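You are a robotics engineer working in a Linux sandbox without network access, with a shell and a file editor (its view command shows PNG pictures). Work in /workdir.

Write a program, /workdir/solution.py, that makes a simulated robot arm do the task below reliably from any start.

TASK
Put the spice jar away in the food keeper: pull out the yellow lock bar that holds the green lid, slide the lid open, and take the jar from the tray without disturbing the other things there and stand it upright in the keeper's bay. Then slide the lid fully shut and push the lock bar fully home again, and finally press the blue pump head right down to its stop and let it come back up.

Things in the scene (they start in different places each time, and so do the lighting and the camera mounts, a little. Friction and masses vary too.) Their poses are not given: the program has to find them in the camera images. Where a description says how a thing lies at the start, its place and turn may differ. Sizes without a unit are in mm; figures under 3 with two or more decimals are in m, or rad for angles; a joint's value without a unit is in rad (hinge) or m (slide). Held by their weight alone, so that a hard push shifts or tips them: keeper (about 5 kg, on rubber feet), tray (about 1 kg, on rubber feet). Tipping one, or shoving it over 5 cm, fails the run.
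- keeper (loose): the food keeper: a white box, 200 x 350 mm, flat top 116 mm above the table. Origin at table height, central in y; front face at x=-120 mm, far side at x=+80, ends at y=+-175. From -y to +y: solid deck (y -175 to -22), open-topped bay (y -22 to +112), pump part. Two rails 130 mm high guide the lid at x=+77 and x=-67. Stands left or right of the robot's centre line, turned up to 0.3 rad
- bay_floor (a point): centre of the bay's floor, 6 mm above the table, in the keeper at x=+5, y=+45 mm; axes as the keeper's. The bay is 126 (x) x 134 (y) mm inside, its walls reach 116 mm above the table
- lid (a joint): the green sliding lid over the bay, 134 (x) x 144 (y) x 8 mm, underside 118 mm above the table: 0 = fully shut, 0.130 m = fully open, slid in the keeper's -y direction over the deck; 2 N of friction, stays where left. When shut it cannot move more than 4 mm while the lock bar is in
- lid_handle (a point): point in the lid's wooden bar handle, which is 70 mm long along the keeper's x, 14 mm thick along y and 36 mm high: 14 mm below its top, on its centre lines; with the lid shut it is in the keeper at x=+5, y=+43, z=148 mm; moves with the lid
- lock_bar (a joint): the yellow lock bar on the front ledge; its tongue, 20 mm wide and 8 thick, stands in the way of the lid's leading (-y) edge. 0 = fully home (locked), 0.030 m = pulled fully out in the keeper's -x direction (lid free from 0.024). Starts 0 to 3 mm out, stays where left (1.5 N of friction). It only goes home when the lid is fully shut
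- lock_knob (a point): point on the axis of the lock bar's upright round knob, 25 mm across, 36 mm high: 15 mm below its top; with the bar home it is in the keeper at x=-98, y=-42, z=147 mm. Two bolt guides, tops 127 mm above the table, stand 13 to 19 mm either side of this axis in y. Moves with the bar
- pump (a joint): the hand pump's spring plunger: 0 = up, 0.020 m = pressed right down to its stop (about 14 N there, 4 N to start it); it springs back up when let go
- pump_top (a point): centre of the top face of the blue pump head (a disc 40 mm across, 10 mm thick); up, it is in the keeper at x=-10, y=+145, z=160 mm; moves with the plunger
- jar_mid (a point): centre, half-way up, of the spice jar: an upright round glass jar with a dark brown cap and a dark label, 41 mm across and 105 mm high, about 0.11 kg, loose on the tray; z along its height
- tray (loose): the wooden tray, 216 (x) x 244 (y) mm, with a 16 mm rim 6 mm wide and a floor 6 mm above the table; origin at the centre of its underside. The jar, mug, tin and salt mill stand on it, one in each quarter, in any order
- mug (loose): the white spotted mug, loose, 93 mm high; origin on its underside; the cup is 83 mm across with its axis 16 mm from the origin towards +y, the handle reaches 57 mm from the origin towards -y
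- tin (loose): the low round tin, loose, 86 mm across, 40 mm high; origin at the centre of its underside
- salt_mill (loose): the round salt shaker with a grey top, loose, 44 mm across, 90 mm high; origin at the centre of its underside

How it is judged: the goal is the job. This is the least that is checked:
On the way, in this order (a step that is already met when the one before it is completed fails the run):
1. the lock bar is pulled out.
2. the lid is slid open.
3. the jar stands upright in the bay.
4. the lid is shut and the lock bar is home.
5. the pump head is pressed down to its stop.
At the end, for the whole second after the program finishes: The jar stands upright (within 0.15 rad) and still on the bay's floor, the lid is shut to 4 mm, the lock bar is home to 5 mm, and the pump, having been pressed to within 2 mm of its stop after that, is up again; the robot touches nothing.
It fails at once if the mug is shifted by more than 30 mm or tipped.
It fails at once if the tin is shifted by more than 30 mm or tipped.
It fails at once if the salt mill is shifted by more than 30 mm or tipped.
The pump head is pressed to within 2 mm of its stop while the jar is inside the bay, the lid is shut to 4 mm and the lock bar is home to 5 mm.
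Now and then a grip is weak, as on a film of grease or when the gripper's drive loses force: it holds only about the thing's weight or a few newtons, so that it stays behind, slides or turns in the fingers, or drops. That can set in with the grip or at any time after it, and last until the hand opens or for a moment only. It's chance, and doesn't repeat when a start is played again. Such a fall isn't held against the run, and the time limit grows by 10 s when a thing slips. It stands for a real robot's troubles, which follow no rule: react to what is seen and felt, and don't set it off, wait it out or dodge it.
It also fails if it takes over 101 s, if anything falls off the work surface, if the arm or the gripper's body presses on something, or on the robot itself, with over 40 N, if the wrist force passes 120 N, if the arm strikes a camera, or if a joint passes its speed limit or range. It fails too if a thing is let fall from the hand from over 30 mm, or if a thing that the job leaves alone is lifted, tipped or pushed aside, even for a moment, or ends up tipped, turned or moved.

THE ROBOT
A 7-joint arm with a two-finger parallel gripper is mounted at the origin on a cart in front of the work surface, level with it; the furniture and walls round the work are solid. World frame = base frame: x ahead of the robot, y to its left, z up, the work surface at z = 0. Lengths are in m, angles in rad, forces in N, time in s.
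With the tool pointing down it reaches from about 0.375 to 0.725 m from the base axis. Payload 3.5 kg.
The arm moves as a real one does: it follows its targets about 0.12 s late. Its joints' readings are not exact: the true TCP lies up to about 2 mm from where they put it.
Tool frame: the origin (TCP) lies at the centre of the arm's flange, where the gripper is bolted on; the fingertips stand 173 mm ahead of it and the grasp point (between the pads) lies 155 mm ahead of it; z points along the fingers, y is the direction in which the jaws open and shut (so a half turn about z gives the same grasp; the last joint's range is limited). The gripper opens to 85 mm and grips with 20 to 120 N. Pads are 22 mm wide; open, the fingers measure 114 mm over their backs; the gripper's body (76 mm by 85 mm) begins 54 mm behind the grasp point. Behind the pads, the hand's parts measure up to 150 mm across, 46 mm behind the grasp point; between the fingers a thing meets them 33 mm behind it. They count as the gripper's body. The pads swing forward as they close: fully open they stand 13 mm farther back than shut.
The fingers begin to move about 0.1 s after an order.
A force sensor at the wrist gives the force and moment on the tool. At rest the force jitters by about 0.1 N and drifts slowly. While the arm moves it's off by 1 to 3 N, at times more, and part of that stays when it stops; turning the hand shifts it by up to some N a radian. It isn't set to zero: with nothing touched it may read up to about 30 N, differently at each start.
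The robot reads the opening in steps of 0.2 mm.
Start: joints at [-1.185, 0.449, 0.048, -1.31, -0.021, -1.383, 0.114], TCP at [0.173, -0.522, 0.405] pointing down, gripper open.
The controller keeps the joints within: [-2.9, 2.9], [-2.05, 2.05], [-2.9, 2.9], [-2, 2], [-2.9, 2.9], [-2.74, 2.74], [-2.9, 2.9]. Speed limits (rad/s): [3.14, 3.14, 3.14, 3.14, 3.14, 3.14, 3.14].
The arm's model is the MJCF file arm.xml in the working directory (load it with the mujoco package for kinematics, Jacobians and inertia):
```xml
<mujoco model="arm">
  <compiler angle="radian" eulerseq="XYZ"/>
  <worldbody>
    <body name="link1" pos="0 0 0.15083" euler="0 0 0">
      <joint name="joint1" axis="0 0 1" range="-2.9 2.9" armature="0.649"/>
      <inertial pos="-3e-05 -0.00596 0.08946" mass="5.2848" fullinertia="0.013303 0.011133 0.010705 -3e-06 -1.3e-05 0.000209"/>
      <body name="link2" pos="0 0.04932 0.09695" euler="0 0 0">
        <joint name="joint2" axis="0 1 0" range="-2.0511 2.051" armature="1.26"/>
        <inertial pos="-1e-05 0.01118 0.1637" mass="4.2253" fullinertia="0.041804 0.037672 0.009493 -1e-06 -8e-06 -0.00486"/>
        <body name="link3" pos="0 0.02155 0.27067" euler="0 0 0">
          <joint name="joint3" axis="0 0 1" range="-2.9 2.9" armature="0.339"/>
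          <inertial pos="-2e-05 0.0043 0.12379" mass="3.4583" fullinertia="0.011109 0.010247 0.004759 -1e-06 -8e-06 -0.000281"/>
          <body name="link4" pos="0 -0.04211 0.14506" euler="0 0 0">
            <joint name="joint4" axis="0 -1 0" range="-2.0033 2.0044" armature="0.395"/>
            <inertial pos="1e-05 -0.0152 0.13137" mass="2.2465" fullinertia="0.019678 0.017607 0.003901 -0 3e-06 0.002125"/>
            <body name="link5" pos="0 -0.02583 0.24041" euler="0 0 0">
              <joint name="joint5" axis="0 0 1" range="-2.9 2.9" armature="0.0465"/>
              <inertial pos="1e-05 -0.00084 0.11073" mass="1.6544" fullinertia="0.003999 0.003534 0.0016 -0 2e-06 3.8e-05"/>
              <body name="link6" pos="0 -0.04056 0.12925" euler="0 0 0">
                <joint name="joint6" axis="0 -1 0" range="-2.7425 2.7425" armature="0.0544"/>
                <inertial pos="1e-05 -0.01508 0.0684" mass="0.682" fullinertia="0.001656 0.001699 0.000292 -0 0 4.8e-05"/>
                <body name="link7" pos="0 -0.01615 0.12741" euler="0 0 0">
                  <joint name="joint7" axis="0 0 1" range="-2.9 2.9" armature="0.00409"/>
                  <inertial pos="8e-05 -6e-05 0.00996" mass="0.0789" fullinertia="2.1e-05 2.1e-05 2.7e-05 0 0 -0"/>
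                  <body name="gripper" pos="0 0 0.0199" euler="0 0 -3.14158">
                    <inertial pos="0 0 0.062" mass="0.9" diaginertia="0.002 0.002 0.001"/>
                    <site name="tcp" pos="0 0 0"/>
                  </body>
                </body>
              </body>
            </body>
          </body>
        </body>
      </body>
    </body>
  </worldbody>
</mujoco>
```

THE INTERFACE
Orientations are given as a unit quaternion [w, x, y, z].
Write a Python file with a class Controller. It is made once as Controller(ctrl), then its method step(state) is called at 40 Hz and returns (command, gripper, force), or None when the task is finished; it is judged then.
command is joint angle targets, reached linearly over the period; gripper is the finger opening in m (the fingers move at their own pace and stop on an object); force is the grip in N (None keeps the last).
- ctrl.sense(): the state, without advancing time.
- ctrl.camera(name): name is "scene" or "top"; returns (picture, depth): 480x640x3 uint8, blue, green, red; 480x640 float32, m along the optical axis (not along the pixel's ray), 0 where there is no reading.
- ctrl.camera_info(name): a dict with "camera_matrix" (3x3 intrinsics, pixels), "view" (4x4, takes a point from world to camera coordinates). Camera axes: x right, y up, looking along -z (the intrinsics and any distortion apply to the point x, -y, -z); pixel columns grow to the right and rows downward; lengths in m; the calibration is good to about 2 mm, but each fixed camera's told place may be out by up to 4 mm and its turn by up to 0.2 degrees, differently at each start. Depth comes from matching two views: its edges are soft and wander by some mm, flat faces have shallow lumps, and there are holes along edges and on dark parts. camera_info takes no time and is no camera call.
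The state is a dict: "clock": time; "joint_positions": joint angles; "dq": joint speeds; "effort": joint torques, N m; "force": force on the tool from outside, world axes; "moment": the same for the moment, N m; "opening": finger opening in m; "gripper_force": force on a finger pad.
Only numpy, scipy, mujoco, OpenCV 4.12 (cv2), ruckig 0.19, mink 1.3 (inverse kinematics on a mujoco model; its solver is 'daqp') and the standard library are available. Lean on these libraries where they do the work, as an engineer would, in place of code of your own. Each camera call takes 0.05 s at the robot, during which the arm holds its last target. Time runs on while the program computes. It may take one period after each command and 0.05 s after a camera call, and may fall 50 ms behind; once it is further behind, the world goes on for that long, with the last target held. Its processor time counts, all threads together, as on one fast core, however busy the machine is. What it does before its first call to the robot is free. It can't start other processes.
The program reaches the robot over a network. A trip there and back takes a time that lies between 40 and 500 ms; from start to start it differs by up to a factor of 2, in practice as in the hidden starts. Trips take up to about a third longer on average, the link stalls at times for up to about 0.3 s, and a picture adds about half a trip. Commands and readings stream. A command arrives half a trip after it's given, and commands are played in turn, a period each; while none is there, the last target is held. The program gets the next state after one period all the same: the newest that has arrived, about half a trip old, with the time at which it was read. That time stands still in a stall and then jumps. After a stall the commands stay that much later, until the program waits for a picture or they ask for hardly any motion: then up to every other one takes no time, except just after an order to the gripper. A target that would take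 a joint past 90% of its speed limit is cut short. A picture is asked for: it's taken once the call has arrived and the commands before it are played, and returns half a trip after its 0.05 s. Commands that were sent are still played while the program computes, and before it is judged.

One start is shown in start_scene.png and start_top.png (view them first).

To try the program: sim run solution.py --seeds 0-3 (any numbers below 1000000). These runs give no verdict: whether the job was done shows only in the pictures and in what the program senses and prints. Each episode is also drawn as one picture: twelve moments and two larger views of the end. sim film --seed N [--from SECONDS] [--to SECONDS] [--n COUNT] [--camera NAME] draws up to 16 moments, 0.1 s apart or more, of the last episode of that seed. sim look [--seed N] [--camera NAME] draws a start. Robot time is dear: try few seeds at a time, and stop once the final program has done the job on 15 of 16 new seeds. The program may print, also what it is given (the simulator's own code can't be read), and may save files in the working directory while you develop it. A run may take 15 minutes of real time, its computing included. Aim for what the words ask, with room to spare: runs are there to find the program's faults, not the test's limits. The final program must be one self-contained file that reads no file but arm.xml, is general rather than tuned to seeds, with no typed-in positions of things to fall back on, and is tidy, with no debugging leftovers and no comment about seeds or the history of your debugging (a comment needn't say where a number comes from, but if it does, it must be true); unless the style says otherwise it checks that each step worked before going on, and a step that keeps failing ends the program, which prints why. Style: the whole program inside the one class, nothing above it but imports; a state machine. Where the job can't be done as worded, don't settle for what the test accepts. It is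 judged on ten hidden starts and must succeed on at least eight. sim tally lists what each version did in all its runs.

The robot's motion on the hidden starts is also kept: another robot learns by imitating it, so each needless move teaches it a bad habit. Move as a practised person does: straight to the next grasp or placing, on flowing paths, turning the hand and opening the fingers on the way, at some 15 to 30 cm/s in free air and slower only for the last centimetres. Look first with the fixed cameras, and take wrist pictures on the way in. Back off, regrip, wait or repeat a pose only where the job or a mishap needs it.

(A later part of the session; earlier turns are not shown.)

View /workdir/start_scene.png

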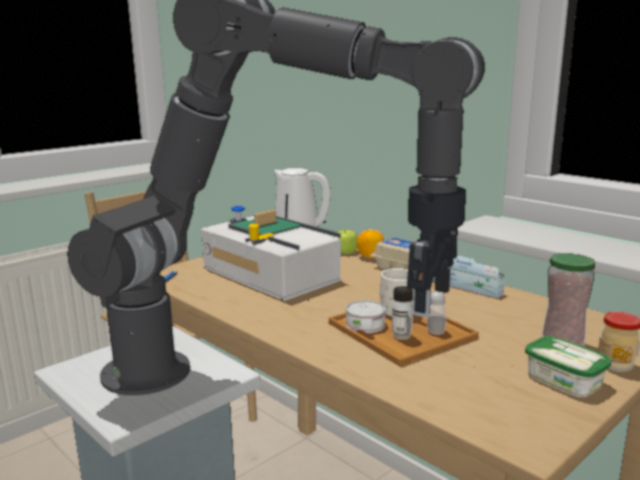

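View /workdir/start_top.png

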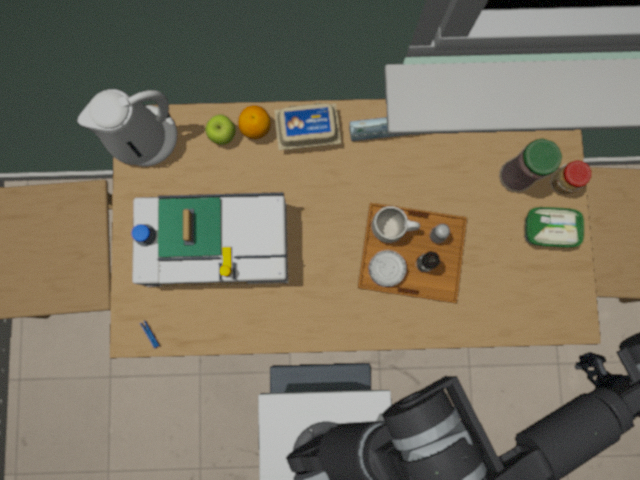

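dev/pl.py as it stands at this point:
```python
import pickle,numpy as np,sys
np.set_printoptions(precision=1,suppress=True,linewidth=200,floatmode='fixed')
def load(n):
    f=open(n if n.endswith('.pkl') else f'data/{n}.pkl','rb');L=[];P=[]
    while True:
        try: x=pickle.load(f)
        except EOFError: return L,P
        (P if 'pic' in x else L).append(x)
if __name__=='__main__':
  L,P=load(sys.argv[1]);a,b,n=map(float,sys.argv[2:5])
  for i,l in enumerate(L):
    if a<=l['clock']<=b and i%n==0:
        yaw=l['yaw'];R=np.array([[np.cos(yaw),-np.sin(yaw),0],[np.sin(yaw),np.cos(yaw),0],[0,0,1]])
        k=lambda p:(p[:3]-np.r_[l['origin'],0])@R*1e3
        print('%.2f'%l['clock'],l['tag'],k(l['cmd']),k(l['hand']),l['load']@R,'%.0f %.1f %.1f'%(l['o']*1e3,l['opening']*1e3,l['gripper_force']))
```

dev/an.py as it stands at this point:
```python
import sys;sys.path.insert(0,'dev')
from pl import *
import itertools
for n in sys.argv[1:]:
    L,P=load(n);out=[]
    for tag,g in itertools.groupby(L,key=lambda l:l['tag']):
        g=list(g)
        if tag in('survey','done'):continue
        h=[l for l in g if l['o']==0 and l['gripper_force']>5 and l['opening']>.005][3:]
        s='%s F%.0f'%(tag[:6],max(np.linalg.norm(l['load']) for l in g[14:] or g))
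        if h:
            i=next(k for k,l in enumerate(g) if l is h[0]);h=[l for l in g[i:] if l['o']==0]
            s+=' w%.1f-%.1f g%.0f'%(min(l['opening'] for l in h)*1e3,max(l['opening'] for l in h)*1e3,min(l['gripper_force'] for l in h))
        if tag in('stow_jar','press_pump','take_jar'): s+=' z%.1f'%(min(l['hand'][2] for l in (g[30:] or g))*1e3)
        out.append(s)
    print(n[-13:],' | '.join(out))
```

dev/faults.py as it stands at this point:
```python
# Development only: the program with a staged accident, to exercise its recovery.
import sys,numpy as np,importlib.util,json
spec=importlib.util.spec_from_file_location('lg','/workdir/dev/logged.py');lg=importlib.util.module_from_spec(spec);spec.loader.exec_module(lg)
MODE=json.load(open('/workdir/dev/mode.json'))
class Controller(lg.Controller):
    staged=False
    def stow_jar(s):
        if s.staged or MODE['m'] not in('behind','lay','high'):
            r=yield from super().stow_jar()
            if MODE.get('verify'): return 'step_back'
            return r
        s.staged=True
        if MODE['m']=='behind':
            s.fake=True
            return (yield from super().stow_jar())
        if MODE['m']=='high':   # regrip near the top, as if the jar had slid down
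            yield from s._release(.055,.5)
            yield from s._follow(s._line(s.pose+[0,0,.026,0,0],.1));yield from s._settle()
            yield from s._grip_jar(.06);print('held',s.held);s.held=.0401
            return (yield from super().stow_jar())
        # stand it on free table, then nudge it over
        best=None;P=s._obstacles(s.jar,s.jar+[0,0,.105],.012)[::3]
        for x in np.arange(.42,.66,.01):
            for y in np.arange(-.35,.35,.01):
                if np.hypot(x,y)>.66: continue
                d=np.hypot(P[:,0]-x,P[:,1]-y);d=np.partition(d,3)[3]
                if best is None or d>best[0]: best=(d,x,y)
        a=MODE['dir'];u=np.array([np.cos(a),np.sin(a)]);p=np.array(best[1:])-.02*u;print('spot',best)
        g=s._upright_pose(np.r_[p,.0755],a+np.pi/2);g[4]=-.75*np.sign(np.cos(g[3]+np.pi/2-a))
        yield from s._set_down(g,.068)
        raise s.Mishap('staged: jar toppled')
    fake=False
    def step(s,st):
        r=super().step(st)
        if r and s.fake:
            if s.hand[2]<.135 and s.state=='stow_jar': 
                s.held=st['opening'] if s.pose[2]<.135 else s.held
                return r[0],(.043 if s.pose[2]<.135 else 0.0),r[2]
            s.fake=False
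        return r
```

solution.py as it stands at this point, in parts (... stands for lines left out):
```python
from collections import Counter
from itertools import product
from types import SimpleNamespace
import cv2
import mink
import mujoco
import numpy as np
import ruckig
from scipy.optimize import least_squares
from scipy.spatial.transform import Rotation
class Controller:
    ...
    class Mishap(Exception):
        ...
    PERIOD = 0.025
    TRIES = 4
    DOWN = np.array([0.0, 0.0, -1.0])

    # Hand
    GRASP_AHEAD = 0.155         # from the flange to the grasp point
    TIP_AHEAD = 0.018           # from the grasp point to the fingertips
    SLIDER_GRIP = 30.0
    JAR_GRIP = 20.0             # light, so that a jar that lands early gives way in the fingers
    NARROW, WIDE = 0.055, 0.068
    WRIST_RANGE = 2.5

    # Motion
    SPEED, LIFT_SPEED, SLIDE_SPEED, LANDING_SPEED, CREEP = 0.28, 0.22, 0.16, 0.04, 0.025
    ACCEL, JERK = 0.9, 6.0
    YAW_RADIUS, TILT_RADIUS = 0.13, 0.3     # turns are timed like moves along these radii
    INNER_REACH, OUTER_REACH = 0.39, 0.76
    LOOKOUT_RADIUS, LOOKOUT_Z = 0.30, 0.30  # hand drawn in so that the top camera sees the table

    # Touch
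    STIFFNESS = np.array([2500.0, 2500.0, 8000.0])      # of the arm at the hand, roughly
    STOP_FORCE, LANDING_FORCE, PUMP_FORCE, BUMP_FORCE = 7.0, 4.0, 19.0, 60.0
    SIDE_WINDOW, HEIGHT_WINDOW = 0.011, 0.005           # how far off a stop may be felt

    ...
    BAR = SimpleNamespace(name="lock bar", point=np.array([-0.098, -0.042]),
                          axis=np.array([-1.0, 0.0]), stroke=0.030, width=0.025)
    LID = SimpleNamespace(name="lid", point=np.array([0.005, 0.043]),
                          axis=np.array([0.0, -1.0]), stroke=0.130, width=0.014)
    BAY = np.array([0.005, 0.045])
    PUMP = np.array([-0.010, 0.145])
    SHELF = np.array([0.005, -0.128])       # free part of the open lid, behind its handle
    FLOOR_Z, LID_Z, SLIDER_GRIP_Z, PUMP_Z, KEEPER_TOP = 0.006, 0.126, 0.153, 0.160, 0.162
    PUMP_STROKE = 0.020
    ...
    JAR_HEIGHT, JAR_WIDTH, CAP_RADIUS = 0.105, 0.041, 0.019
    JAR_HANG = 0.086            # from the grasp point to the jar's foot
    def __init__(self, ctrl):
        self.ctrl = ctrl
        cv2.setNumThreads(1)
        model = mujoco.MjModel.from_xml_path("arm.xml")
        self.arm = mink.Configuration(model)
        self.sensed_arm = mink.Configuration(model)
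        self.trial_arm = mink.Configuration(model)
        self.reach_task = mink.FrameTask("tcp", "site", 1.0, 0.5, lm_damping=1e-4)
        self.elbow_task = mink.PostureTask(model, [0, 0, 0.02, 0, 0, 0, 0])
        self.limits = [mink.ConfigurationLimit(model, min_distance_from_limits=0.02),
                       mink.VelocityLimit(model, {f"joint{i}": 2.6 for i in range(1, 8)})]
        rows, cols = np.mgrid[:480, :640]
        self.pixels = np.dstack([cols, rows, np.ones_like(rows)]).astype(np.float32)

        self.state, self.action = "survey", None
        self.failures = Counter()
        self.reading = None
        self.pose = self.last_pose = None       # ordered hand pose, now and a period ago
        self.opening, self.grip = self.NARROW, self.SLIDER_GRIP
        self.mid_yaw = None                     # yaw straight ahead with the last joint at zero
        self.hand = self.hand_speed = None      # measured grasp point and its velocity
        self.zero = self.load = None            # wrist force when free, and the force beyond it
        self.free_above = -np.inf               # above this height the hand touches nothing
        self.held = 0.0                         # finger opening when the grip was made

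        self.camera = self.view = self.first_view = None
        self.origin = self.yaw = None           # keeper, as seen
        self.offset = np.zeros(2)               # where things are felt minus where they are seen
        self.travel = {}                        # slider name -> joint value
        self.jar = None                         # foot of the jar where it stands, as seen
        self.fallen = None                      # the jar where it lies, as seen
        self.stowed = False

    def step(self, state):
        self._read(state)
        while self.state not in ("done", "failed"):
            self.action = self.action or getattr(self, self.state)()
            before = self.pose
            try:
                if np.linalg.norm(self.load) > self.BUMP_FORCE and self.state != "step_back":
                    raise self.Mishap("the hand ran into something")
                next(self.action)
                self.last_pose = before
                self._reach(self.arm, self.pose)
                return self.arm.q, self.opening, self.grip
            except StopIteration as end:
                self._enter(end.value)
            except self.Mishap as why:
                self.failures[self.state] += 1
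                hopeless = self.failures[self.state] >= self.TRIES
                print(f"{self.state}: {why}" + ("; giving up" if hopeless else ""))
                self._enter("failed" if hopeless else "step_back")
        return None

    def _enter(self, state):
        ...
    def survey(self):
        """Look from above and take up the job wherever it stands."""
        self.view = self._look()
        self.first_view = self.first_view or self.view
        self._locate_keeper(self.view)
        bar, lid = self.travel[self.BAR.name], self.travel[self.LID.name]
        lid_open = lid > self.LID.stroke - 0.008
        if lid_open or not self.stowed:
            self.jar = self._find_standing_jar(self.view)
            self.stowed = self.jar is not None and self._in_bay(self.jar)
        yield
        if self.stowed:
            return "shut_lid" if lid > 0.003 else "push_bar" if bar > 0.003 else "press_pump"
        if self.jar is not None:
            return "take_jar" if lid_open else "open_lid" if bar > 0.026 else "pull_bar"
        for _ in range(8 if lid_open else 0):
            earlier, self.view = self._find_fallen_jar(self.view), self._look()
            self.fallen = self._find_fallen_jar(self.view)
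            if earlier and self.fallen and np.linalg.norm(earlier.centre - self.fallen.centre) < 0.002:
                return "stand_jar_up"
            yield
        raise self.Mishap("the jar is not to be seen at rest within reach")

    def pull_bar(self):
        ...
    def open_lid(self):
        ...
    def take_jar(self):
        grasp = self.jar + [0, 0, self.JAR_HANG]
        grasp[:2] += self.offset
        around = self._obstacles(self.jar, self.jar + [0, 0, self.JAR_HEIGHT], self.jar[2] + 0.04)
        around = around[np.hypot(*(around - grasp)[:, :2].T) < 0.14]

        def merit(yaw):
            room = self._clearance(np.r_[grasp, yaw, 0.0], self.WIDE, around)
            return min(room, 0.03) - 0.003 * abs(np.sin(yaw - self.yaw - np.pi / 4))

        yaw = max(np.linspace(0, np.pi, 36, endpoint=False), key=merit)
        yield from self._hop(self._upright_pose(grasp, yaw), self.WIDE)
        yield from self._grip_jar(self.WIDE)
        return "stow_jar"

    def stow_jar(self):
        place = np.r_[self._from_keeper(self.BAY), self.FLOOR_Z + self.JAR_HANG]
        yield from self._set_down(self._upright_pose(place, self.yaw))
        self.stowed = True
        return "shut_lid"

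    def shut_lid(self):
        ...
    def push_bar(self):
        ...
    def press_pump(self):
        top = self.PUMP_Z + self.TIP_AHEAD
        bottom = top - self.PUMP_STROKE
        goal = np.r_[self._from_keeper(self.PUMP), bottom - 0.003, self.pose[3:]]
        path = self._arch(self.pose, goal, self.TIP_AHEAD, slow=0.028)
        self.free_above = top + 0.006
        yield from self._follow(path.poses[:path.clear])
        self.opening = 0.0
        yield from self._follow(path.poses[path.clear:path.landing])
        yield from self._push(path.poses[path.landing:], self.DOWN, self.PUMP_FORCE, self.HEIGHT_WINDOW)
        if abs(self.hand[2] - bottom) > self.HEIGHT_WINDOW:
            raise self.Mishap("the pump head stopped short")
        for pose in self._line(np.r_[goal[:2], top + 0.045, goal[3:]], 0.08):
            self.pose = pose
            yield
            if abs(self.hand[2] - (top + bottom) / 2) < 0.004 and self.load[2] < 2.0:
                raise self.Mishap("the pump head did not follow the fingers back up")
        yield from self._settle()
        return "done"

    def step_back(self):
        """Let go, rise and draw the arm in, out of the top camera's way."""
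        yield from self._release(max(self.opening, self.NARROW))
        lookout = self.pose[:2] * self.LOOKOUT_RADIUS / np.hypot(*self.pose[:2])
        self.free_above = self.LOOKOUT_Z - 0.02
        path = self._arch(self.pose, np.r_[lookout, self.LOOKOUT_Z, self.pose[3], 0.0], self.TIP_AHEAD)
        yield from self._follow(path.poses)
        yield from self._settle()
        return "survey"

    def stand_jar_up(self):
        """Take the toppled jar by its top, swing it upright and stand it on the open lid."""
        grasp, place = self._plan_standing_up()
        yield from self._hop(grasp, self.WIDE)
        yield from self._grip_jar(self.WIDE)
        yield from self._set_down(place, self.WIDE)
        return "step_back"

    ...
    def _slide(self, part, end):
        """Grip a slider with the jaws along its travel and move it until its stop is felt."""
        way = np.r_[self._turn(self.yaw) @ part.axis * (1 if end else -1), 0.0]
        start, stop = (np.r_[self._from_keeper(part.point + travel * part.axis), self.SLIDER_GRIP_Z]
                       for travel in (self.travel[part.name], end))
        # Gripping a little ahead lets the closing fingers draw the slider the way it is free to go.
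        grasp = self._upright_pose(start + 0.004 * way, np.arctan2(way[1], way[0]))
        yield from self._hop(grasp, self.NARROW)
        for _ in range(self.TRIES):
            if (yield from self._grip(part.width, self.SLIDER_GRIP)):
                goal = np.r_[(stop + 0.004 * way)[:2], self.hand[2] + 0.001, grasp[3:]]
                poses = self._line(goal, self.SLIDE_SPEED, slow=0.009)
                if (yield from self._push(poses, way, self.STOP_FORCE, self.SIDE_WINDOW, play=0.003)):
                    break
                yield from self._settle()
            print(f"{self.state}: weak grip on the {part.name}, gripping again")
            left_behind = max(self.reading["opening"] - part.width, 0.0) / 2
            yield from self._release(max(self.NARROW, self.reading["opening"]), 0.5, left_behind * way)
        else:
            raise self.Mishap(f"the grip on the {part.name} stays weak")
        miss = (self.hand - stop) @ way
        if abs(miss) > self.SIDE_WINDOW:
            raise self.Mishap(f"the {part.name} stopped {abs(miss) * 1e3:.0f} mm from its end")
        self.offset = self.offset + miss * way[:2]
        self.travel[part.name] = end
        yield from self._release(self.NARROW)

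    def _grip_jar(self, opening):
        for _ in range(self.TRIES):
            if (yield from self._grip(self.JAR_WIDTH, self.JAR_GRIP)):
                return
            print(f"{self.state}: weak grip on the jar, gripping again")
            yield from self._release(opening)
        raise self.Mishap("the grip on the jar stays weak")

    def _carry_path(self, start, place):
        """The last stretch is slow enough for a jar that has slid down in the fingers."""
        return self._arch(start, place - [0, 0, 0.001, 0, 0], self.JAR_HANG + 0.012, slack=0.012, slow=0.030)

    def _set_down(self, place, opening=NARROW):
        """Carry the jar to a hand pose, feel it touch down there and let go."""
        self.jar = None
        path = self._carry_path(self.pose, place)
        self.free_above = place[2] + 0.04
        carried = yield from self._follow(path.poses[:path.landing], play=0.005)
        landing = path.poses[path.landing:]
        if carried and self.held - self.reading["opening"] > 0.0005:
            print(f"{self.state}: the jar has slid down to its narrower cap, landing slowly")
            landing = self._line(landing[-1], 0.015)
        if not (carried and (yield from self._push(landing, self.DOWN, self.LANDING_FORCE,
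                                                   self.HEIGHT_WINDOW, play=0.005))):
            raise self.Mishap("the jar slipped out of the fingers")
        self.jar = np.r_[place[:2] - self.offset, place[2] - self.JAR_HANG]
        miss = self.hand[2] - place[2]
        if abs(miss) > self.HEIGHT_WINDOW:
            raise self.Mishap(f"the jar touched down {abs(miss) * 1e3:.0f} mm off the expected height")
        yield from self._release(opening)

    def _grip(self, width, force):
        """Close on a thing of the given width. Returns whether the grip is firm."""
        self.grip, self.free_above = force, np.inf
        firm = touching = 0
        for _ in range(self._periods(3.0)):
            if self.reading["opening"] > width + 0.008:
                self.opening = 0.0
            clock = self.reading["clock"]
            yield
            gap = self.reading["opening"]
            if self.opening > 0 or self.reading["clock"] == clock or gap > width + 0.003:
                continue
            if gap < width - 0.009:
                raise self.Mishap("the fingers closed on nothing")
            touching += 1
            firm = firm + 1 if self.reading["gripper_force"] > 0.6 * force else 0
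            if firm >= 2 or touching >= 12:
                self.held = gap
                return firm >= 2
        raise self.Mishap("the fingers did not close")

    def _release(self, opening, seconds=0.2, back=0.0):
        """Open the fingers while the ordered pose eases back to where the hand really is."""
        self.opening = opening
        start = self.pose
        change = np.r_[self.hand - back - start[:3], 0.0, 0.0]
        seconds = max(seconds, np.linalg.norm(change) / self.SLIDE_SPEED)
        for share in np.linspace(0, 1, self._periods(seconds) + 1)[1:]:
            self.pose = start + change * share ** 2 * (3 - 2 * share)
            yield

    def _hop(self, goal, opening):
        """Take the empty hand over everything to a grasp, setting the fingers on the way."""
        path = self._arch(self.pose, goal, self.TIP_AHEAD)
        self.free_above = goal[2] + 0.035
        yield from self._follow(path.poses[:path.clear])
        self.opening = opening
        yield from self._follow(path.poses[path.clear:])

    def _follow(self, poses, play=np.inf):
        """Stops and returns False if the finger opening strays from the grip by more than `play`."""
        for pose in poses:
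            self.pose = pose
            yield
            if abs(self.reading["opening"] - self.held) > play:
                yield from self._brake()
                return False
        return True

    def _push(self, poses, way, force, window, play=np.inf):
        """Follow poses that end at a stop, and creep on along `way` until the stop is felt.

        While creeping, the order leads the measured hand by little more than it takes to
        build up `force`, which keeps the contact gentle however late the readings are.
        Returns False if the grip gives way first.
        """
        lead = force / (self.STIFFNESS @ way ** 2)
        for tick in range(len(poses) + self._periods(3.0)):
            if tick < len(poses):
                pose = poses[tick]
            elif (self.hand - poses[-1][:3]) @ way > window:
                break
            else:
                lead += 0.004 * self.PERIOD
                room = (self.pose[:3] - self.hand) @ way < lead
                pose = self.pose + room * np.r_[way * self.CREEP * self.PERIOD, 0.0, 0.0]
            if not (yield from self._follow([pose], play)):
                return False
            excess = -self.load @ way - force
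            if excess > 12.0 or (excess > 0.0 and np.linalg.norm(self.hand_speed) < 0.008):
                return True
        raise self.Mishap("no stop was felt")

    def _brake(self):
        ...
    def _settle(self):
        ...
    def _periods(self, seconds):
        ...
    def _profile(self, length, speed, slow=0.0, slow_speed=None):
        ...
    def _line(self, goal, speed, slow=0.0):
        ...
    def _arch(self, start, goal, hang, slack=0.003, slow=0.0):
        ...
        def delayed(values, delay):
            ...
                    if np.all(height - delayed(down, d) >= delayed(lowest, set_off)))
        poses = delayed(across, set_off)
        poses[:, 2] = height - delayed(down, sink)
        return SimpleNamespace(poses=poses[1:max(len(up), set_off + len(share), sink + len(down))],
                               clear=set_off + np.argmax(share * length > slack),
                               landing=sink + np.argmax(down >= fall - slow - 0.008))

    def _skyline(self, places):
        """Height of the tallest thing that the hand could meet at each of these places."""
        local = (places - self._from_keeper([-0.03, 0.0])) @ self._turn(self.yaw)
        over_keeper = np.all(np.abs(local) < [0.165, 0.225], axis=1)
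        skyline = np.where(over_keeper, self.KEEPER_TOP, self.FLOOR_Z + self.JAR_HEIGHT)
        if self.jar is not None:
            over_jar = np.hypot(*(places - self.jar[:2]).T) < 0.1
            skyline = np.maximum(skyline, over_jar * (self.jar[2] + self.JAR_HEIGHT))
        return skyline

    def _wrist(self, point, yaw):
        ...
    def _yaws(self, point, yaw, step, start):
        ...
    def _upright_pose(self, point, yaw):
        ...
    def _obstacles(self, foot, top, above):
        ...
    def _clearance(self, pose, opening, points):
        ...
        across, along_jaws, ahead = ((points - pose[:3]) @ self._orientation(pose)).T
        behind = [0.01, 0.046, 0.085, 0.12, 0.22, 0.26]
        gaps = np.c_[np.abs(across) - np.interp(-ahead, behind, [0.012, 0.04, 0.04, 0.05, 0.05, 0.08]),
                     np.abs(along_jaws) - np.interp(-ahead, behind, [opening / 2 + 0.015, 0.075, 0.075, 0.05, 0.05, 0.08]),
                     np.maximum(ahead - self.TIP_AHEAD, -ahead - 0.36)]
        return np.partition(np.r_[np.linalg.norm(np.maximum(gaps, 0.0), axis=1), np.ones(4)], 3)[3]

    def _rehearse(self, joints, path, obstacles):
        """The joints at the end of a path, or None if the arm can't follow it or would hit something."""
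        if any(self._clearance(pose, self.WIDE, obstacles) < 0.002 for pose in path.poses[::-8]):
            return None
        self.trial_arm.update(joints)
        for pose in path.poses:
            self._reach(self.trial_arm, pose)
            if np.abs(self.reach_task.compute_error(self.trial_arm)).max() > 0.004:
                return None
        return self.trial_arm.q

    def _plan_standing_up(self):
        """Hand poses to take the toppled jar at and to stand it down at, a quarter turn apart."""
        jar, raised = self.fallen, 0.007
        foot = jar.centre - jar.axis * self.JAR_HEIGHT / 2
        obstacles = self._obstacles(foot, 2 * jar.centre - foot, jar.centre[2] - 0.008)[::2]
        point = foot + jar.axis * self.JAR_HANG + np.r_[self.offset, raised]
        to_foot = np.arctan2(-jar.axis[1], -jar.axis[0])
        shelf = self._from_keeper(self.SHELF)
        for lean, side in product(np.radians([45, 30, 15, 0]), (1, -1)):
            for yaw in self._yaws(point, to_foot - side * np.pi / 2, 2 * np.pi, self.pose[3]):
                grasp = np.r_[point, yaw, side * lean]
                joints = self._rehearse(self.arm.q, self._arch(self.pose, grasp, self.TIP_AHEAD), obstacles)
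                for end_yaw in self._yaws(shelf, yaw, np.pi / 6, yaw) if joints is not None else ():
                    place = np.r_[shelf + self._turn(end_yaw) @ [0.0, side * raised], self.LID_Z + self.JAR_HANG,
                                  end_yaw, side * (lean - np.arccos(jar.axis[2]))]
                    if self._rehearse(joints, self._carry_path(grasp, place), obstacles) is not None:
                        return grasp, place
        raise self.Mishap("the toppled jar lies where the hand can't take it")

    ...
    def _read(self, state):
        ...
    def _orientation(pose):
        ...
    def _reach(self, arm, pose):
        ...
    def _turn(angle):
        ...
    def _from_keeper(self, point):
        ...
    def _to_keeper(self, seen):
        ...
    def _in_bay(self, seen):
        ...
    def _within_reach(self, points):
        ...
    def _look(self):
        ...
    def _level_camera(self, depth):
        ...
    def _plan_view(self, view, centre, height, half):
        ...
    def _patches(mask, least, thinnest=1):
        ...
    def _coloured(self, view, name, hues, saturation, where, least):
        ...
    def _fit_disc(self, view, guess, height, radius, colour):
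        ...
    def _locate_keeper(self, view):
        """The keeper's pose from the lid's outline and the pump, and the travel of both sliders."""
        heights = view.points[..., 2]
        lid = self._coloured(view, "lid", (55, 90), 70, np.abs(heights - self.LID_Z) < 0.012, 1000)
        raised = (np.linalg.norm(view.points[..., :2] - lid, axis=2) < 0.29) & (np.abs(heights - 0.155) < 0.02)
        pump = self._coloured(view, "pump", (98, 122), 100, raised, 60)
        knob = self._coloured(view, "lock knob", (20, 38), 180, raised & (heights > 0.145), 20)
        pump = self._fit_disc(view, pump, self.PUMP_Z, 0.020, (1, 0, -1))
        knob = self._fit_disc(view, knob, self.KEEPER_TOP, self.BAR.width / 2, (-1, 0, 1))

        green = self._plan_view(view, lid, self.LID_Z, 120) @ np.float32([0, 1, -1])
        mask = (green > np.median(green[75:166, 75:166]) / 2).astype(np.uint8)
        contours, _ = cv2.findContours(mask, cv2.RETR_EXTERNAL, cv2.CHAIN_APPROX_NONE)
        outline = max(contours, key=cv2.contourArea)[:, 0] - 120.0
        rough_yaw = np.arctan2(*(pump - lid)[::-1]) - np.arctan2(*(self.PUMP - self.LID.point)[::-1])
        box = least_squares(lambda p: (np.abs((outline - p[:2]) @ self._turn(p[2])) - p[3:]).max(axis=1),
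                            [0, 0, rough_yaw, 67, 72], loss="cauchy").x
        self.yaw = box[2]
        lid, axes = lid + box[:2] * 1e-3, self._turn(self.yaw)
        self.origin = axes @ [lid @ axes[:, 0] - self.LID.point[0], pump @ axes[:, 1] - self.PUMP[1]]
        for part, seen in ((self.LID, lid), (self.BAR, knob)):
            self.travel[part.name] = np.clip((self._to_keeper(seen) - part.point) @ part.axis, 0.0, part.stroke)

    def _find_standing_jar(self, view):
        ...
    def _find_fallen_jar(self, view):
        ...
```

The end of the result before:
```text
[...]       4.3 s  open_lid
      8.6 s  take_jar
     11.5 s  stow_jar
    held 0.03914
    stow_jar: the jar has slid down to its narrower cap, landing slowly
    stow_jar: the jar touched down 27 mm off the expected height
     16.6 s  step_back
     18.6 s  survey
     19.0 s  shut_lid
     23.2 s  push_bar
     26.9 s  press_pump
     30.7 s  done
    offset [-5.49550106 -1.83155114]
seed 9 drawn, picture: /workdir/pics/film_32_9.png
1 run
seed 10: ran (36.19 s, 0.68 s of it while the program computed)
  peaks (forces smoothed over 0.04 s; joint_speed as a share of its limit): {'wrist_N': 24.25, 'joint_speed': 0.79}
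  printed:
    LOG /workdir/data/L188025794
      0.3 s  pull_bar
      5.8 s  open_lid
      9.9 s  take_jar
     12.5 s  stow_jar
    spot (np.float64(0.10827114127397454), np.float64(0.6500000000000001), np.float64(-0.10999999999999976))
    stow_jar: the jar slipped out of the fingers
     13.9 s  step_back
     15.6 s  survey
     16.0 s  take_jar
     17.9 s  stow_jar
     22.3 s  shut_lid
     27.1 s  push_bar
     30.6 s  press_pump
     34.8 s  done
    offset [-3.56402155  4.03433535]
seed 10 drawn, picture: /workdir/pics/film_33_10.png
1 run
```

```bash
cd /workdir; python dev/pl.py L188025794 12.3 14.6 2; sim film --seed 10 --from 12.4 --to 15.4 --n 12
```

View /workdir/pics/part_4_10.png

```text
12.31 take_jar [  23.0 -401.1   92.0] [  23.4 -402.8   94.0] [-0.4  0.5 -0.2] 0 66.7 0.0
12.36 take_jar [  23.0 -401.1   92.0] [  23.3 -402.7   93.5] [-0.1  0.8 -0.1] 0 59.9 0.0
12.42 take_jar [  23.0 -401.1   92.0] [  23.2 -402.5   93.1] [-0.2  0.7  0.2] 0 51.3 0.0
12.46 take_jar [  23.0 -401.1   92.0] [  23.2 -402.3   92.9] [-0.5  0.7  0.2] 0 44.8 0.0
12.49 take_jar [  23.0 -401.1   92.0] [  23.3 -402.2   92.8] [-0.2  1.0  9.3] 0 40.1 21.4
12.96 stow_jar [  23.0 -401.1   92.1] [  22.9 -401.3   91.8] [-0.1  0.8  0.4] 0 40.7 2.6
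13.13 stow_jar [  23.0 -401.1   93.0] [  22.9 -401.3   91.8] [-0.4  0.7  0.4] 0 40.7 2.5
13.18 stow_jar [  23.0 -401.1   95.4] [  22.9 -401.3   91.8] [-0.5  0.6  0.5] 0 40.7 2.5
13.22 stow_jar [  23.0 -401.1   99.9] [  22.9 -401.3   91.8] [-0.4  0.6  0.4] 0 40.7 2.5
13.27 stow_jar [  23.0 -401.1  106.6] [  22.9 -401.3   91.8] [-0.4  0.5  0.4] 0 40.7 2.5
13.33 stow_jar [  23.0 -401.1  115.5] [  22.9 -401.3   91.8] [-0.4  0.7  0.4] 0 40.7 2.5
13.38 stow_jar [  23.0 -401.1  125.7] [  22.7 -401.2   91.8] [0.2 1.0 0.3] 0 40.7 2.5
13.43 stow_jar [  23.0 -401.1  136.6] [  21.1 -400.9   92.9] [-0.6  0.8 -1.4] 0 40.7 2.5
13.48 stow_jar [  23.0 -401.1  147.6] [  20.5 -400.8   96.8] [-0.2  0.7 -1.3] 0 40.7 2.2
13.53 stow_jar [  23.0 -401.1  158.6] [  20.8 -400.8  103.0] [-0.3  0.8 -0.8] 0 40.7 1.7
13.57 stow_jar [  23.0 -401.1  169.6] [  21.1 -400.9  108.1] [-0.1  0.5 -1.0] 0 40.7 1.3
13.63 stow_jar [  23.3 -400.8  180.6] [  21.3 -400.9  120.0] [-0.4  0.4 -0.1] 0 40.1 1.5
13.68 stow_jar [  24.3 -399.7  191.6] [  21.4 -400.9  128.5] [-0.5  0.5 -0.3] 0 39.7 1.8
13.72 stow_jar [  26.1 -397.8  202.6] [  21.4 -401.0  137.3] [-0.1  0.0  0.4] 0 33.6 0.0
13.78 stow_jar [  27.5 -396.2  211.3] [  21.7 -401.0  150.0] [ 0.1 -0.2 -0.3] 0 24.3 0.0
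13.83 stow_jar [  28.4 -395.2  216.8] [  21.8 -401.0  162.8] [ 0.8  0.0 -0.4] 0 14.8 0.0
13.87 stow_jar [  28.8 -394.8  219.1] [  21.8 -400.8  170.2] [-0.5 -0.1  0.3] 0 9.5 0.0
13.93 step_back [  28.6 -395.0  218.1] [  22.1 -399.9  183.1] [-0.9  0.3  0.4] 55 1.0 0.0
13.98 step_back [  27.4 -395.9  211.3] [  23.9 -398.5  195.6] [-0.7 -0.1  1.0] 55 0.0 0.0
14.03 step_back [  25.5 -397.4  201.1] [  25.8 -397.2  204.6] [-0.1 -0.3 -0.1] 55 0.0 0.0
14.07 step_back [  23.6 -398.8  190.9] [  27.3 -396.5  209.2] [ 0.5 -0.6  0.8] 55 0.0 0.0
14.12 step_back [  22.3 -399.8  184.1] [  28.6 -395.5  213.9] [0.4 0.2 0.7] 55 0.0 0.0
14.18 step_back [  22.1 -399.9  183.1] [  28.9 -394.5  215.7] [ 0.7 -0.3 -0.1] 55 0.0 0.0
14.23 step_back [  21.7 -399.8  183.5] [  29.0 -393.6  213.7] [ 0.4 -0.1  0.6] 55 7.2 0.0
14.28 step_back [  20.3 -399.4  185.1] [  28.4 -393.9  208.7] [0.2 1.3 0.3] 55 13.3 0.0
14.33 step_back [  17.0 -398.5  188.5] [  26.2 -395.3  198.9] [-0.2  0.5 -1.0] 55 22.0 0.0
14.38 step_back [  11.6 -397.0  194.1] [  24.4 -396.5  191.7] [-1.3  0.6 -2.2] 55 29.4 0.0
14.43 step_back [   4.0 -394.9  201.9] [  23.4 -397.6  188.2] [-0.8  0.2 -2.2] 55 35.7 0.0
14.47 step_back [  -5.8 -392.2  211.6] [  22.4 -399.0  186.2] [ 0.2  0.1 -1.6] 55 43.3 0.0
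14.53 step_back [ -17.5 -389.0  222.2] [  20.8 -399.2  185.1] [ 0.3  0.4 -1.9] 55 51.9 0.0
14.57 step_back [ -30.4 -385.4  233.2] [  18.9 -398.6  186.1] [ 0.4  0.3 -2.2] 55 54.9 0.0
picture: /workdir/pics/part_4_10.png
```

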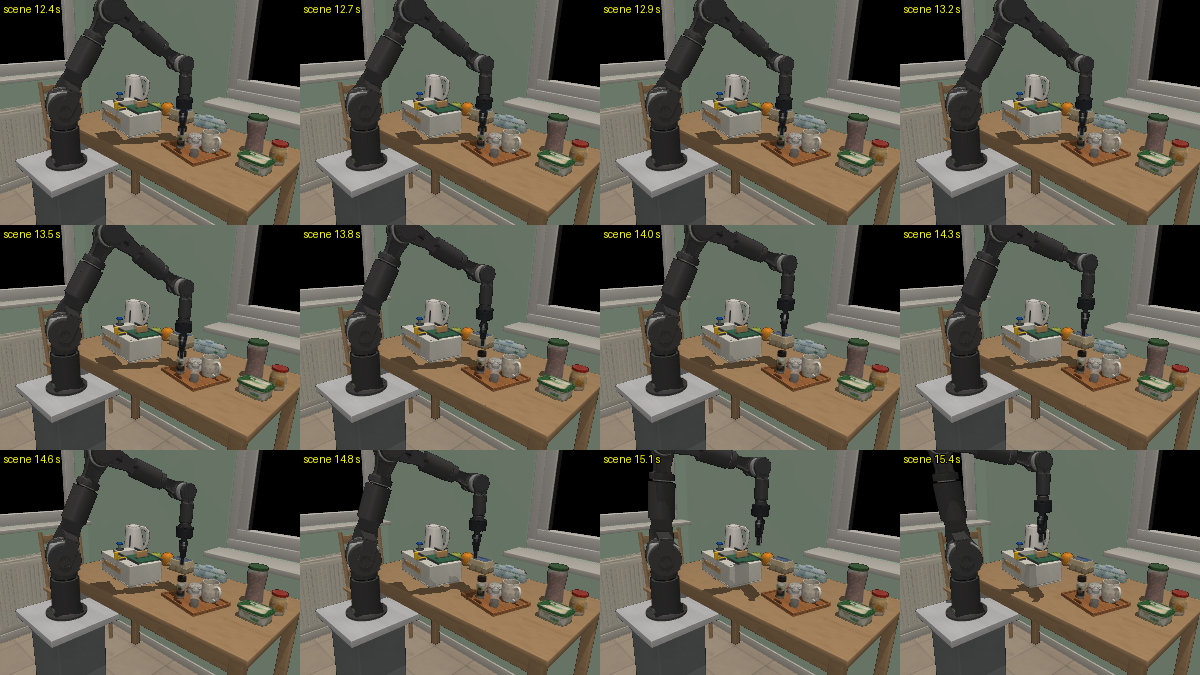

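```bash
cd /workdir; python - <<'E'
s=open('solution.py').read()
def rep(a,b):
    global s
    assert s.count(a)==1,(s.count(a),a)
    s=s.replace(a,b)
s=s.replace("take_jar","reach_jar")
rep('''        yield from self._grip_jar(self.WIDE)
        return "stow_jar"''','''        return "stow_jar"''')
rep("yield from self._set_down(self._upright_pose(place, self.yaw))","yield from self._move_jar(self._upright_pose(place, self.yaw), self.NARROW)")
rep('''        yield from self._grip_jar(self.WIDE)
        yield from self._set_down(place, self.WIDE)
''','''        yield from self._move_jar(place, self.WIDE)
''')
rep('''        yield from self._release(max(self.opening, self.NARROW))
''','''        self.opening = max(self.opening, self.NARROW)
        if self.reading["gripper_force"] > 0.5 or np.linalg.norm(self.load) > self.STOP_FORCE:
            yield from self._release(self.opening)
''')
rep('''self.SIDE_WINDOW, play=0.003)):
                    break
                yield from self._settle()
''','''self.SIDE_WINDOW,
                                          lambda: self._firm() and self._holding())):
                    break
                yield from self._brake()
                yield from self._settle()
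''')
a=s.index("    def _grip_jar");b=s.index("    def _carry_path")
s=s[:a]+s[b:]
a=s.index("    def _set_down");b=s.index("    def _grip(self")
s=s[:a]+'''    def _move_jar(self, place, opening):
        """Grip the jar between the fingers, carry it to a hand pose, feel it touch down and let go."""
        grasp, self.jar = self.pose, None
        path = self._carry_path(grasp, place)
        lifted = np.argmax(path.poses[:, 2] > grasp[2] + 0.015)
        for _ in range(self.TRIES):
            if ((yield from self._grip(self.JAR_WIDTH, self.JAR_GRIP))
                    and (yield from self._follow(path.poses[:lifted], self._firm))):
                break
            print(f"{self.state}: weak grip on the jar, gripping again")
            yield from self._follow(self._line(grasp, self.SLIDE_SPEED))
            self.opening = self.WIDE
        else:
            raise self.Mishap("the grip on the jar stays weak")

        self.free_above = place[2] + 0.04
        carried = yield from self._follow(path.poses[lifted:path.landing], self._holding)
        landing = path.poses[path.landing:]
        if carried and self.held - self.reading["opening"] > 0.0005:
            print(f"{self.state}: the jar has slid down to its narrower cap, landing slowly")
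            landing = self._line(landing[-1], 0.015)
        if not (carried and (yield from self._push(landing, self.DOWN, self.LANDING_FORCE,
                                                   self.HEIGHT_WINDOW, self._holding))):
            yield from self._brake()
            raise self.Mishap("the jar slipped out of the fingers")
        self.jar = np.r_[place[:2] - self.offset, place[2] - self.JAR_HANG]
        miss = self.hand[2] - place[2]
        if abs(miss) > self.HEIGHT_WINDOW:
            raise self.Mishap(f"the jar touched down {abs(miss) * 1e3:.0f} mm off the expected height")
        yield from self._release(opening)

'''+s[b:]
rep('''firm = firm + 1 if self.reading["gripper_force"] > 0.6 * force else 0''','''firm = firm + 1 if self._firm() else 0''')
rep('''    def _release(self''','''    def _firm(self):
        return self.reading["gripper_force"] > 0.5 * self.grip

    def _holding(self):
        return abs(self.reading["opening"] - self.held) < 0.004

    def _release(self''')
a=s.index("    def _follow(");b=s.index("    def _push(")
s=s[:a]+'''    def _follow(self, poses, holds=lambda: True):
        """Order the poses in turn. Breaks off and returns False as soon as `holds` fails."""
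        for pose in poses:
            self.pose = pose
            yield
            if not holds():
                return False
        return True

'''+s[b:]
rep("def _push(self, poses, way, force, window, play=np.inf):","def _push(self, poses, way, force, window, holds=lambda: True):")
rep("Returns False if the grip gives way first.","Returns False if `holds` fails first.")
rep("self._follow([pose], play)","self._follow([pose], holds)")
open('solution.py','w').write(s)
E
cat > dev/faults.py <<'E'
# Development only: the program with a staged accident, to exercise its recovery.
import sys,numpy as np,importlib.util,json
spec=importlib.util.spec_from_file_location('lg','/workdir/dev/logged.py');lg=importlib.util.module_from_spec(spec);spec.loader.exec_module(lg)
MODE=json.load(open('/workdir/dev/mode.json'))
class Controller(lg.Controller):
    staged=False
    def stow_jar(s):
        if s.staged or MODE['m']!='lay':
            r=yield from super().stow_jar()
            return 'step_back' if MODE.get('verify') else r
        best=None;P=s._obstacles(s.jar,s.jar+[0,0,.105],.012)[::7]
        for x in np.arange(.42,.66,.02):
            for y in np.arange(-.35,.35,.02):
                if np.hypot(x,y)>.66: continue
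                d=np.hypot(P[:,0]-x,P[:,1]-y);d=np.partition(d,3)[3]
                if best is None or d>best[0]: best=(d,x,y)
        a=MODE['dir'];u=np.array([np.cos(a),np.sin(a)]);p=np.array(best[1:])+.02*u;print('spot',best)
        g=s._upright_pose(np.r_[p,.0785],a+np.pi/2);g[4]=-.7*np.sign(np.cos(g[3]+np.pi/2-a))
        yield from s._move_jar(g,.068)
        s.staged=True
        raise s.Mishap('staged: jar toppled')
    # readings altered once per listed state, to mimic a drive that loses force
    seen=None
    def step(s,st):
        s.seen=s.seen or {}
        if s.state in MODE.get('weak',{}) and s.opening==0 and st['gripper_force']>10:
            n=s.seen[s.state]=s.seen.get(s.state,0)+1
            if n>=MODE['weak'][s.state] and not s.seen.get(s.state+'!'): st=dict(st,gripper_force=2.5);s.seen[s.state+'?']=1
        if s.opening>0 and s.seen.get(s.state+'?'): s.seen[s.state+'!']=1
        return super().step(st)
E
echo '{"m":"lay","dir":0.4}' > dev/mode.json; sim run dev/faults.py --seeds 10
echo '{"m":"none","weak":{"pull_bar":1,"open_lid":25,"stow_jar":8,"shut_lid":50,"push_bar":12}}' > dev/mode.json; sim run dev/faults.py --seeds 14
```

```text
seed 10: ran (21.55 s, 0.18 s of it while the program computed)
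  peaks (forces smoothed over 0.04 s; joint_speed as a share of its limit): {'wrist_N': 24.83, 'joint_speed': 0.82}
  printed:
    LOG /workdir/data/L645368044
      0.3 s  pull_bar
      5.9 s  open_lid
     10.0 s  reach_jar
     12.1 s  stow_jar
    spot (np.float64(0.1148823518629985), np.float64(0.6400000000000001), np.float64(-0.10999999999999976))
    stow_jar: staged: jar toppled
     16.4 s  step_back
     19.1 s  survey
    survey: the lock knob is not to be seen
     19.1 s  step_back
     19.4 s  survey
    survey: the lock knob is not to be seen
     19.4 s  step_back
     19.7 s  survey
    survey: the lock knob is not to be seen
     19.7 s  step_back
     19.9 s  survey
    survey: the lock knob is not to be seen; giving up
     19.9 s  failed
    offset [-4.40693306  3.38446763]
seed 10 drawn, picture: /workdir/pics/film_34_10.png
1 run
seed 14: ran (36.67 s, 0.07 s of it while the program computed)
  peaks (forces smoothed over 0.04 s; joint_speed as a share of its limit): {'wrist_N': 32.65, 'joint_speed': 0.76}
  printed:
    LOG /workdir/data/L743555884
      0.3 s  pull_bar
    pull_bar: weak grip on the lock bar, gripping again
      5.0 s  open_lid
    open_lid: weak grip on the lid, gripping again
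     11.0 s  reach_jar
     13.9 s  stow_jar
    stow_jar: weak grip on the jar, gripping again
     20.2 s  shut_lid
    shut_lid: weak grip on the lid, gripping again
     26.5 s  push_bar
    push_bar: weak grip on the lock bar, gripping again
     31.5 s  press_pump
     35.2 s  done
    offset [ 0.05049199 -4.92737295]
seed 14 drawn, picture: /workdir/pics/film_35_14.png
1 run
```

```bash
cd /workdir; python - <<'E'
import sys;sys.path.insert(0,'dev')
from pl import load
import cv2,numpy as np
L,P=load('L645368044');p=P[1]
h=cv2.applyColorMap(np.clip((np.nan_to_num(p['points'][...,2])+.01)/.18*255,0,255).astype('u1'),cv2.COLORMAP_TURBO)
cv2.imwrite('pics/a.png',cv2.resize(np.vstack([p['pic'][100:420,60:560],h[100:420,60:560]]),None,fx=2,fy=2))
E
python dev/an.py L743555884
```

View /workdir/pics/a.png

```text
L743555884 pull_b F20 w23.9-23.9 g31 | open_l F23 w13.5-54.9 g0 | reach_ F4 | stow_j F12 w40.1-68.0 g0 z92.1 | shut_l F15 w13.5-54.9 g0 | push_b F14 w23.9-54.9 g0 | press_ F33 z158.4
```

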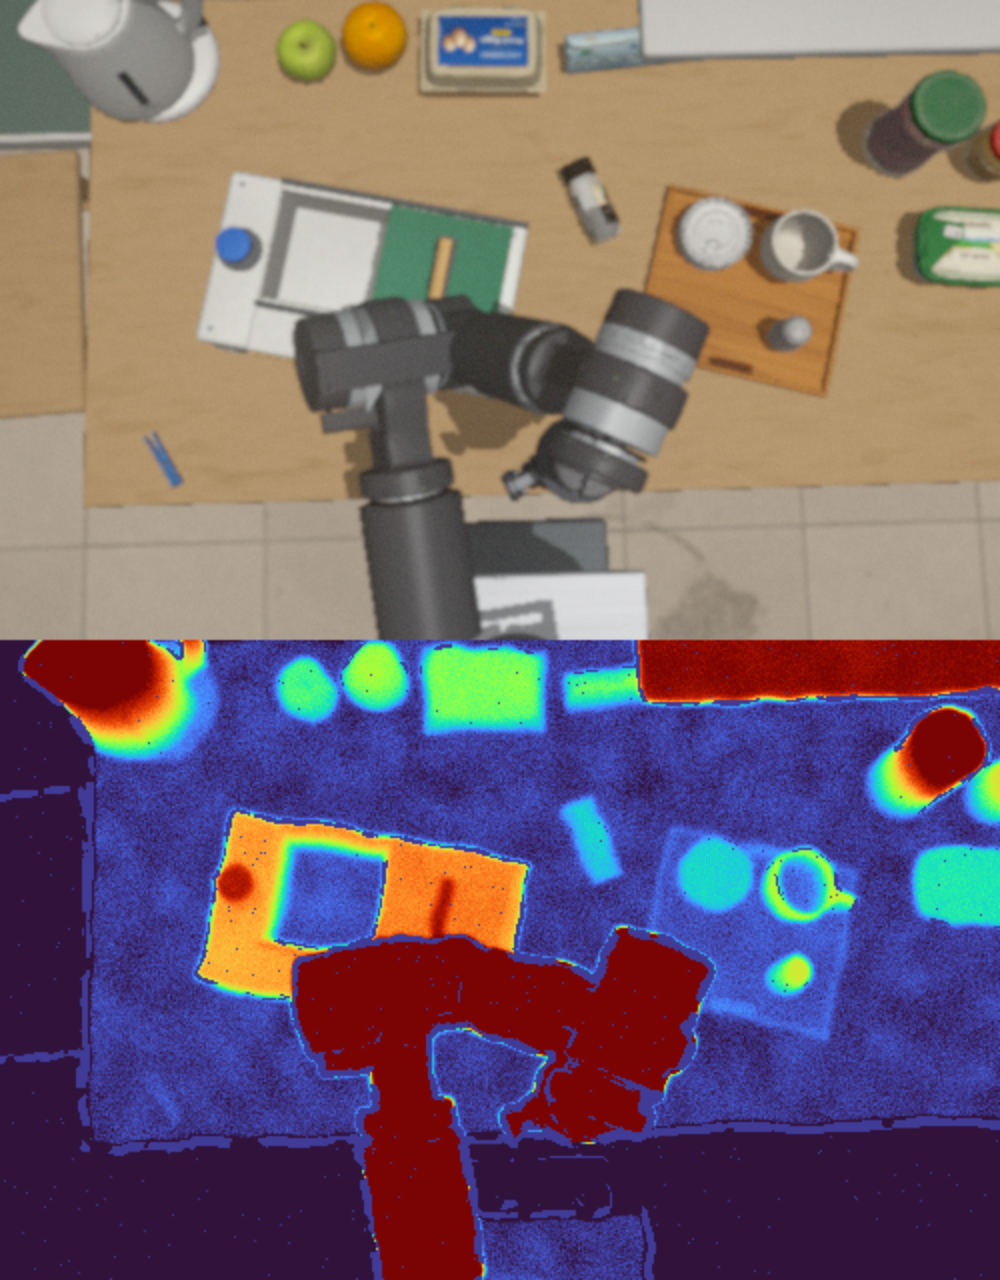

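```bash
cd /workdir; python - <<'E'
s=open('solution.py').read()
def rep(a,b):
    global s
    assert s.count(a)==1,(s.count(a),a)
    s=s.replace(a,b)
rep("LOOKOUT_RADIUS, LOOKOUT_Z = 0.30, 0.30","LOOKOUT_RADIUS, LOOKOUT_Z = 0.28, 0.31")
rep("    WRIST_RANGE = 2.5\n","    WRIST_RANGE = 2.5           # of the last joint\n    WRIST_BEND = 0.4            # least angle of the sixth joint, which is singular at zero\n")
rep("        self.failures = Counter()\n","        self.failures, self.last_failed = Counter(), None\n")
rep("                self.failures[self.state] += 1\n","                self.failures[self.state] += 1\n                self.last_failed = self.state\n")
rep("        self.travel = {}                        # slider name -> joint value\n","        self.travel = {}                        # slider name -> joint value\n        self.keeper_known = False               # whether its pose and travels can be trusted\n")
rep("        self._locate_keeper(self.view)\n        bar","        if not self.keeper_known:\n            self._locate_keeper(self.view)\n            self.keeper_known = True\n        bar")
rep("        top = self.PUMP_Z + self.TIP_AHEAD\n","        self.keeper_known = False\n        top = self.PUMP_Z + self.TIP_AHEAD\n")
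rep("        yield from self._hop(grasp, self.NARROW)\n","        self.keeper_known = False\n        yield from self._hop(grasp, self.NARROW)\n")
rep("        self.travel[part.name] = end\n","        self.travel[part.name], self.keeper_known = end, True\n")
a=s.index("        lookout = self.pose[:2]");b=s.index("        yield from self._settle()\n        return \"survey\"")
s=s[:a]+'''        self.free_above = self.LOOKOUT_Z - 0.02
        swing = -np.copysign(0.7, self.pose[1]) if self.last_failed == "survey" else 0.0
        self.last_failed = None
        yield from self._follow(self._retreat_path(self.pose, swing).poses)
'''+s[b:]
rep('''out of the top camera's way."""
        self.opening''','''out of the top camera's way; after a failed look, elsewhere."""
        self.opening''')
a=s.index("    def _carry_path");b=s.index("    def _move_jar")
carry=s[a:b];s=s[:a]+s[b:]
rep("    def _skyline(",carry+'''    def _retreat_path(self, start, swing=0.0):
        lookout = self._turn(swing) @ start[:2] * self.LOOKOUT_RADIUS / np.hypot(*start[:2])
        return self._arch(start, np.r_[lookout, self.LOOKOUT_Z, start[3] + swing, 0.0], self.TIP_AHEAD)

    def _skyline(''')
a=s.index("    def _rehearse");b=s.index("    def _plan_standing_up")
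s=s[:a]+'''    def _rehearse(self, joints, poses, obstacles):
        """The joints after these poses, or None if the arm can't follow them or would hit something."""
        if any(self._clearance(pose, self.WIDE, obstacles) < 0.002 for pose in poses[::-8]):
            return None
        self.trial_arm.update(joints)
        for pose in poses:
            self._reach(self.trial_arm, pose)
            error = np.abs(self.reach_task.compute_error(self.trial_arm)).max()
            if error > 0.004 or abs(self.trial_arm.q[5]) < self.WRIST_BEND:
                return None
        return self.trial_arm.q

'''+s[b:]
rep('''                joints = self._rehearse(self.arm.q, self._arch(self.pose, grasp, self.TIP_AHEAD), obstacles)
                for end_yaw in self._yaws(shelf, yaw, np.pi / 6, yaw) if joints is not None else ():
''','''                joints = self._rehearse(self.arm.q, self._arch(self.pose, grasp, self.TIP_AHEAD).poses, obstacles)
                if joints is None:
                    continue
                for end_yaw in self._yaws(shelf, yaw, np.pi / 6, yaw):
''')
rep('''                    if self._rehearse(joints, self._carry_path(grasp, place), obstacles) is not None:
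''','''                    poses = np.vstack([self._carry_path(grasp, place).poses, self._retreat_path(place).poses])
                    if self._rehearse(joints, poses, obstacles) is not None:
''')
rep('''        self.yaw = box[2]
''','''        if np.abs(box[3:] - [67, 72]).max() > 5:
            raise self.Mishap("the lid is partly hidden")
        self.yaw = box[2]
''')
open('solution.py','w').write(s)
E
cat > dev/off2.py <<'E'
import sys,time,pickle;sys.path[:0]=['.','dev']
from pl import load
import numpy as np,cv2
from types import SimpleNamespace as NS
from solution import Controller
np.set_printoptions(precision=3,suppress=True,linewidth=200)
def view(p): return NS(picture=p['pic'],hsv=cv2.cvtColor(p['pic'],cv2.COLOR_BGR2HSV),points=p['points'])
def setup(name):
    L,P=load(name);c=Controller(None);c._read(L[0]);c.camera=P[0]['camera'];c.first_view=c.view=view(P[0]);c._locate_keeper(c.view)
    return c,L,P
c,L,P=setup('L645368044');f=c._find_fallen_jar(view(P[1]));print(f,c._find_standing_jar(view(P[1])))
for name in ('L645368044','L743555884'):
  c,L,P=setup(name);jar=c._find_standing_jar(c.view);print(c.origin,jar)
  for p in c._retreat_path(c.pose,1.1).poses: c._reach(c.arm,p)
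  c.pose=p;print(c.arm.q)
  for xy in ([(.64,-.11),(.43,-.09)] if name=='L645368044' else [(.36,0.05)]):
    for a in np.arange(0,6.28,.785):
        c.fallen=NS(centre=np.r_[xy,.0205],axis=np.array([np.cos(a),np.sin(a),0]));t=time.time()
        try: g,p=c._plan_standing_up();print(xy,round(a,1),g[3:],p[3:],'%.1fs'%(time.time()-t))
        except c.Mishap as e: print(xy,round(a,1),e,'%.1fs'%(time.time()-t))
E
python dev/off2.py
```

```text
namespace(centre=array([ 0.604, -0.111,  0.021]), axis=array([0.947, 0.318, 0.044])) None
[0.520 0.157] [ 0.463 -0.243  0.006]
[-0.021 -0.231  0.050 -1.913  0.012 -1.460  0.178]
(0.64, -0.11) 0.0 [-1.571 -0.000] [-0.524  1.571] 3.7s
(0.64, -0.11) 0.8 [-3.927  0.262] [-3.404 -1.309] 4.0s
(0.64, -0.11) 1.6 [-3.142  0.262] [-3.142 -1.309] 0.4s
(0.64, -0.11) 2.4 [-2.357  0.262] [-2.357 -1.309] 0.4s
(0.64, -0.11) 3.1 [-1.572  0.262] [-0.525 -1.309] 1.2s
(0.64, -0.11) 3.9 [-0.787  0.785] [-0.787 -0.785] 0.3s
(0.64, -0.11) 4.7 [-0.002  0.785] [-0.002 -0.785] 0.4s
(0.64, -0.11) 5.5 [0.783 0.000] [-0.788 -1.571] 0.6s
(0.43, -0.09) 0.0 [-1.571 -0.000] [-0.524  1.571] 0.9s
(0.43, -0.09) 0.8 the toppled jar lies where the hand can't take it 0.1s
(0.43, -0.09) 1.6 [-3.142  0.000] [-3.142 -1.571] 0.4s
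(0.43, -0.09) 2.4 the toppled jar lies where the hand can't take it 0.1s
(0.43, -0.09) 3.1 [-1.572  0.000] [-3.143 -1.571] 1.6s
(0.43, -0.09) 3.9 [-3.929 -0.785] [-3.405  0.785] 0.7s
(0.43, -0.09) 4.7 [-3.144 -0.262] [-3.144  1.309] 0.6s
(0.43, -0.09) 5.5 [-2.359 -0.524] [-2.883  1.047] 1.1s
[ 0.480 -0.267] [0.472 0.205 0.006]
[-0.021 -0.231  0.050 -1.913  0.012 -1.460  0.178]
(0.36, 0.05) 0.0 [-1.571 -0.785] [-1.571  0.785] 0.4s
(0.36, 0.05) 0.8 [-0.786 -0.524] [-0.786  1.047] 0.4s
(0.36, 0.05) 1.6 [-0.001 -0.785] [-0.524  0.785] 0.7s
(0.36, 0.05) 2.4 the toppled jar lies where the hand can't take it 0.8s
(0.36, 0.05) 3.1 the toppled jar lies where the hand can't take it 0.3s
(0.36, 0.05) 3.9 the toppled jar lies where the hand can't take it 0.3s
(0.36, 0.05) 4.7 [-3.144 -0.524] [-3.144  1.047] 0.4s
(0.36, 0.05) 5.5 [-2.359 -0.524] [-2.883  1.047] 1.0s
```

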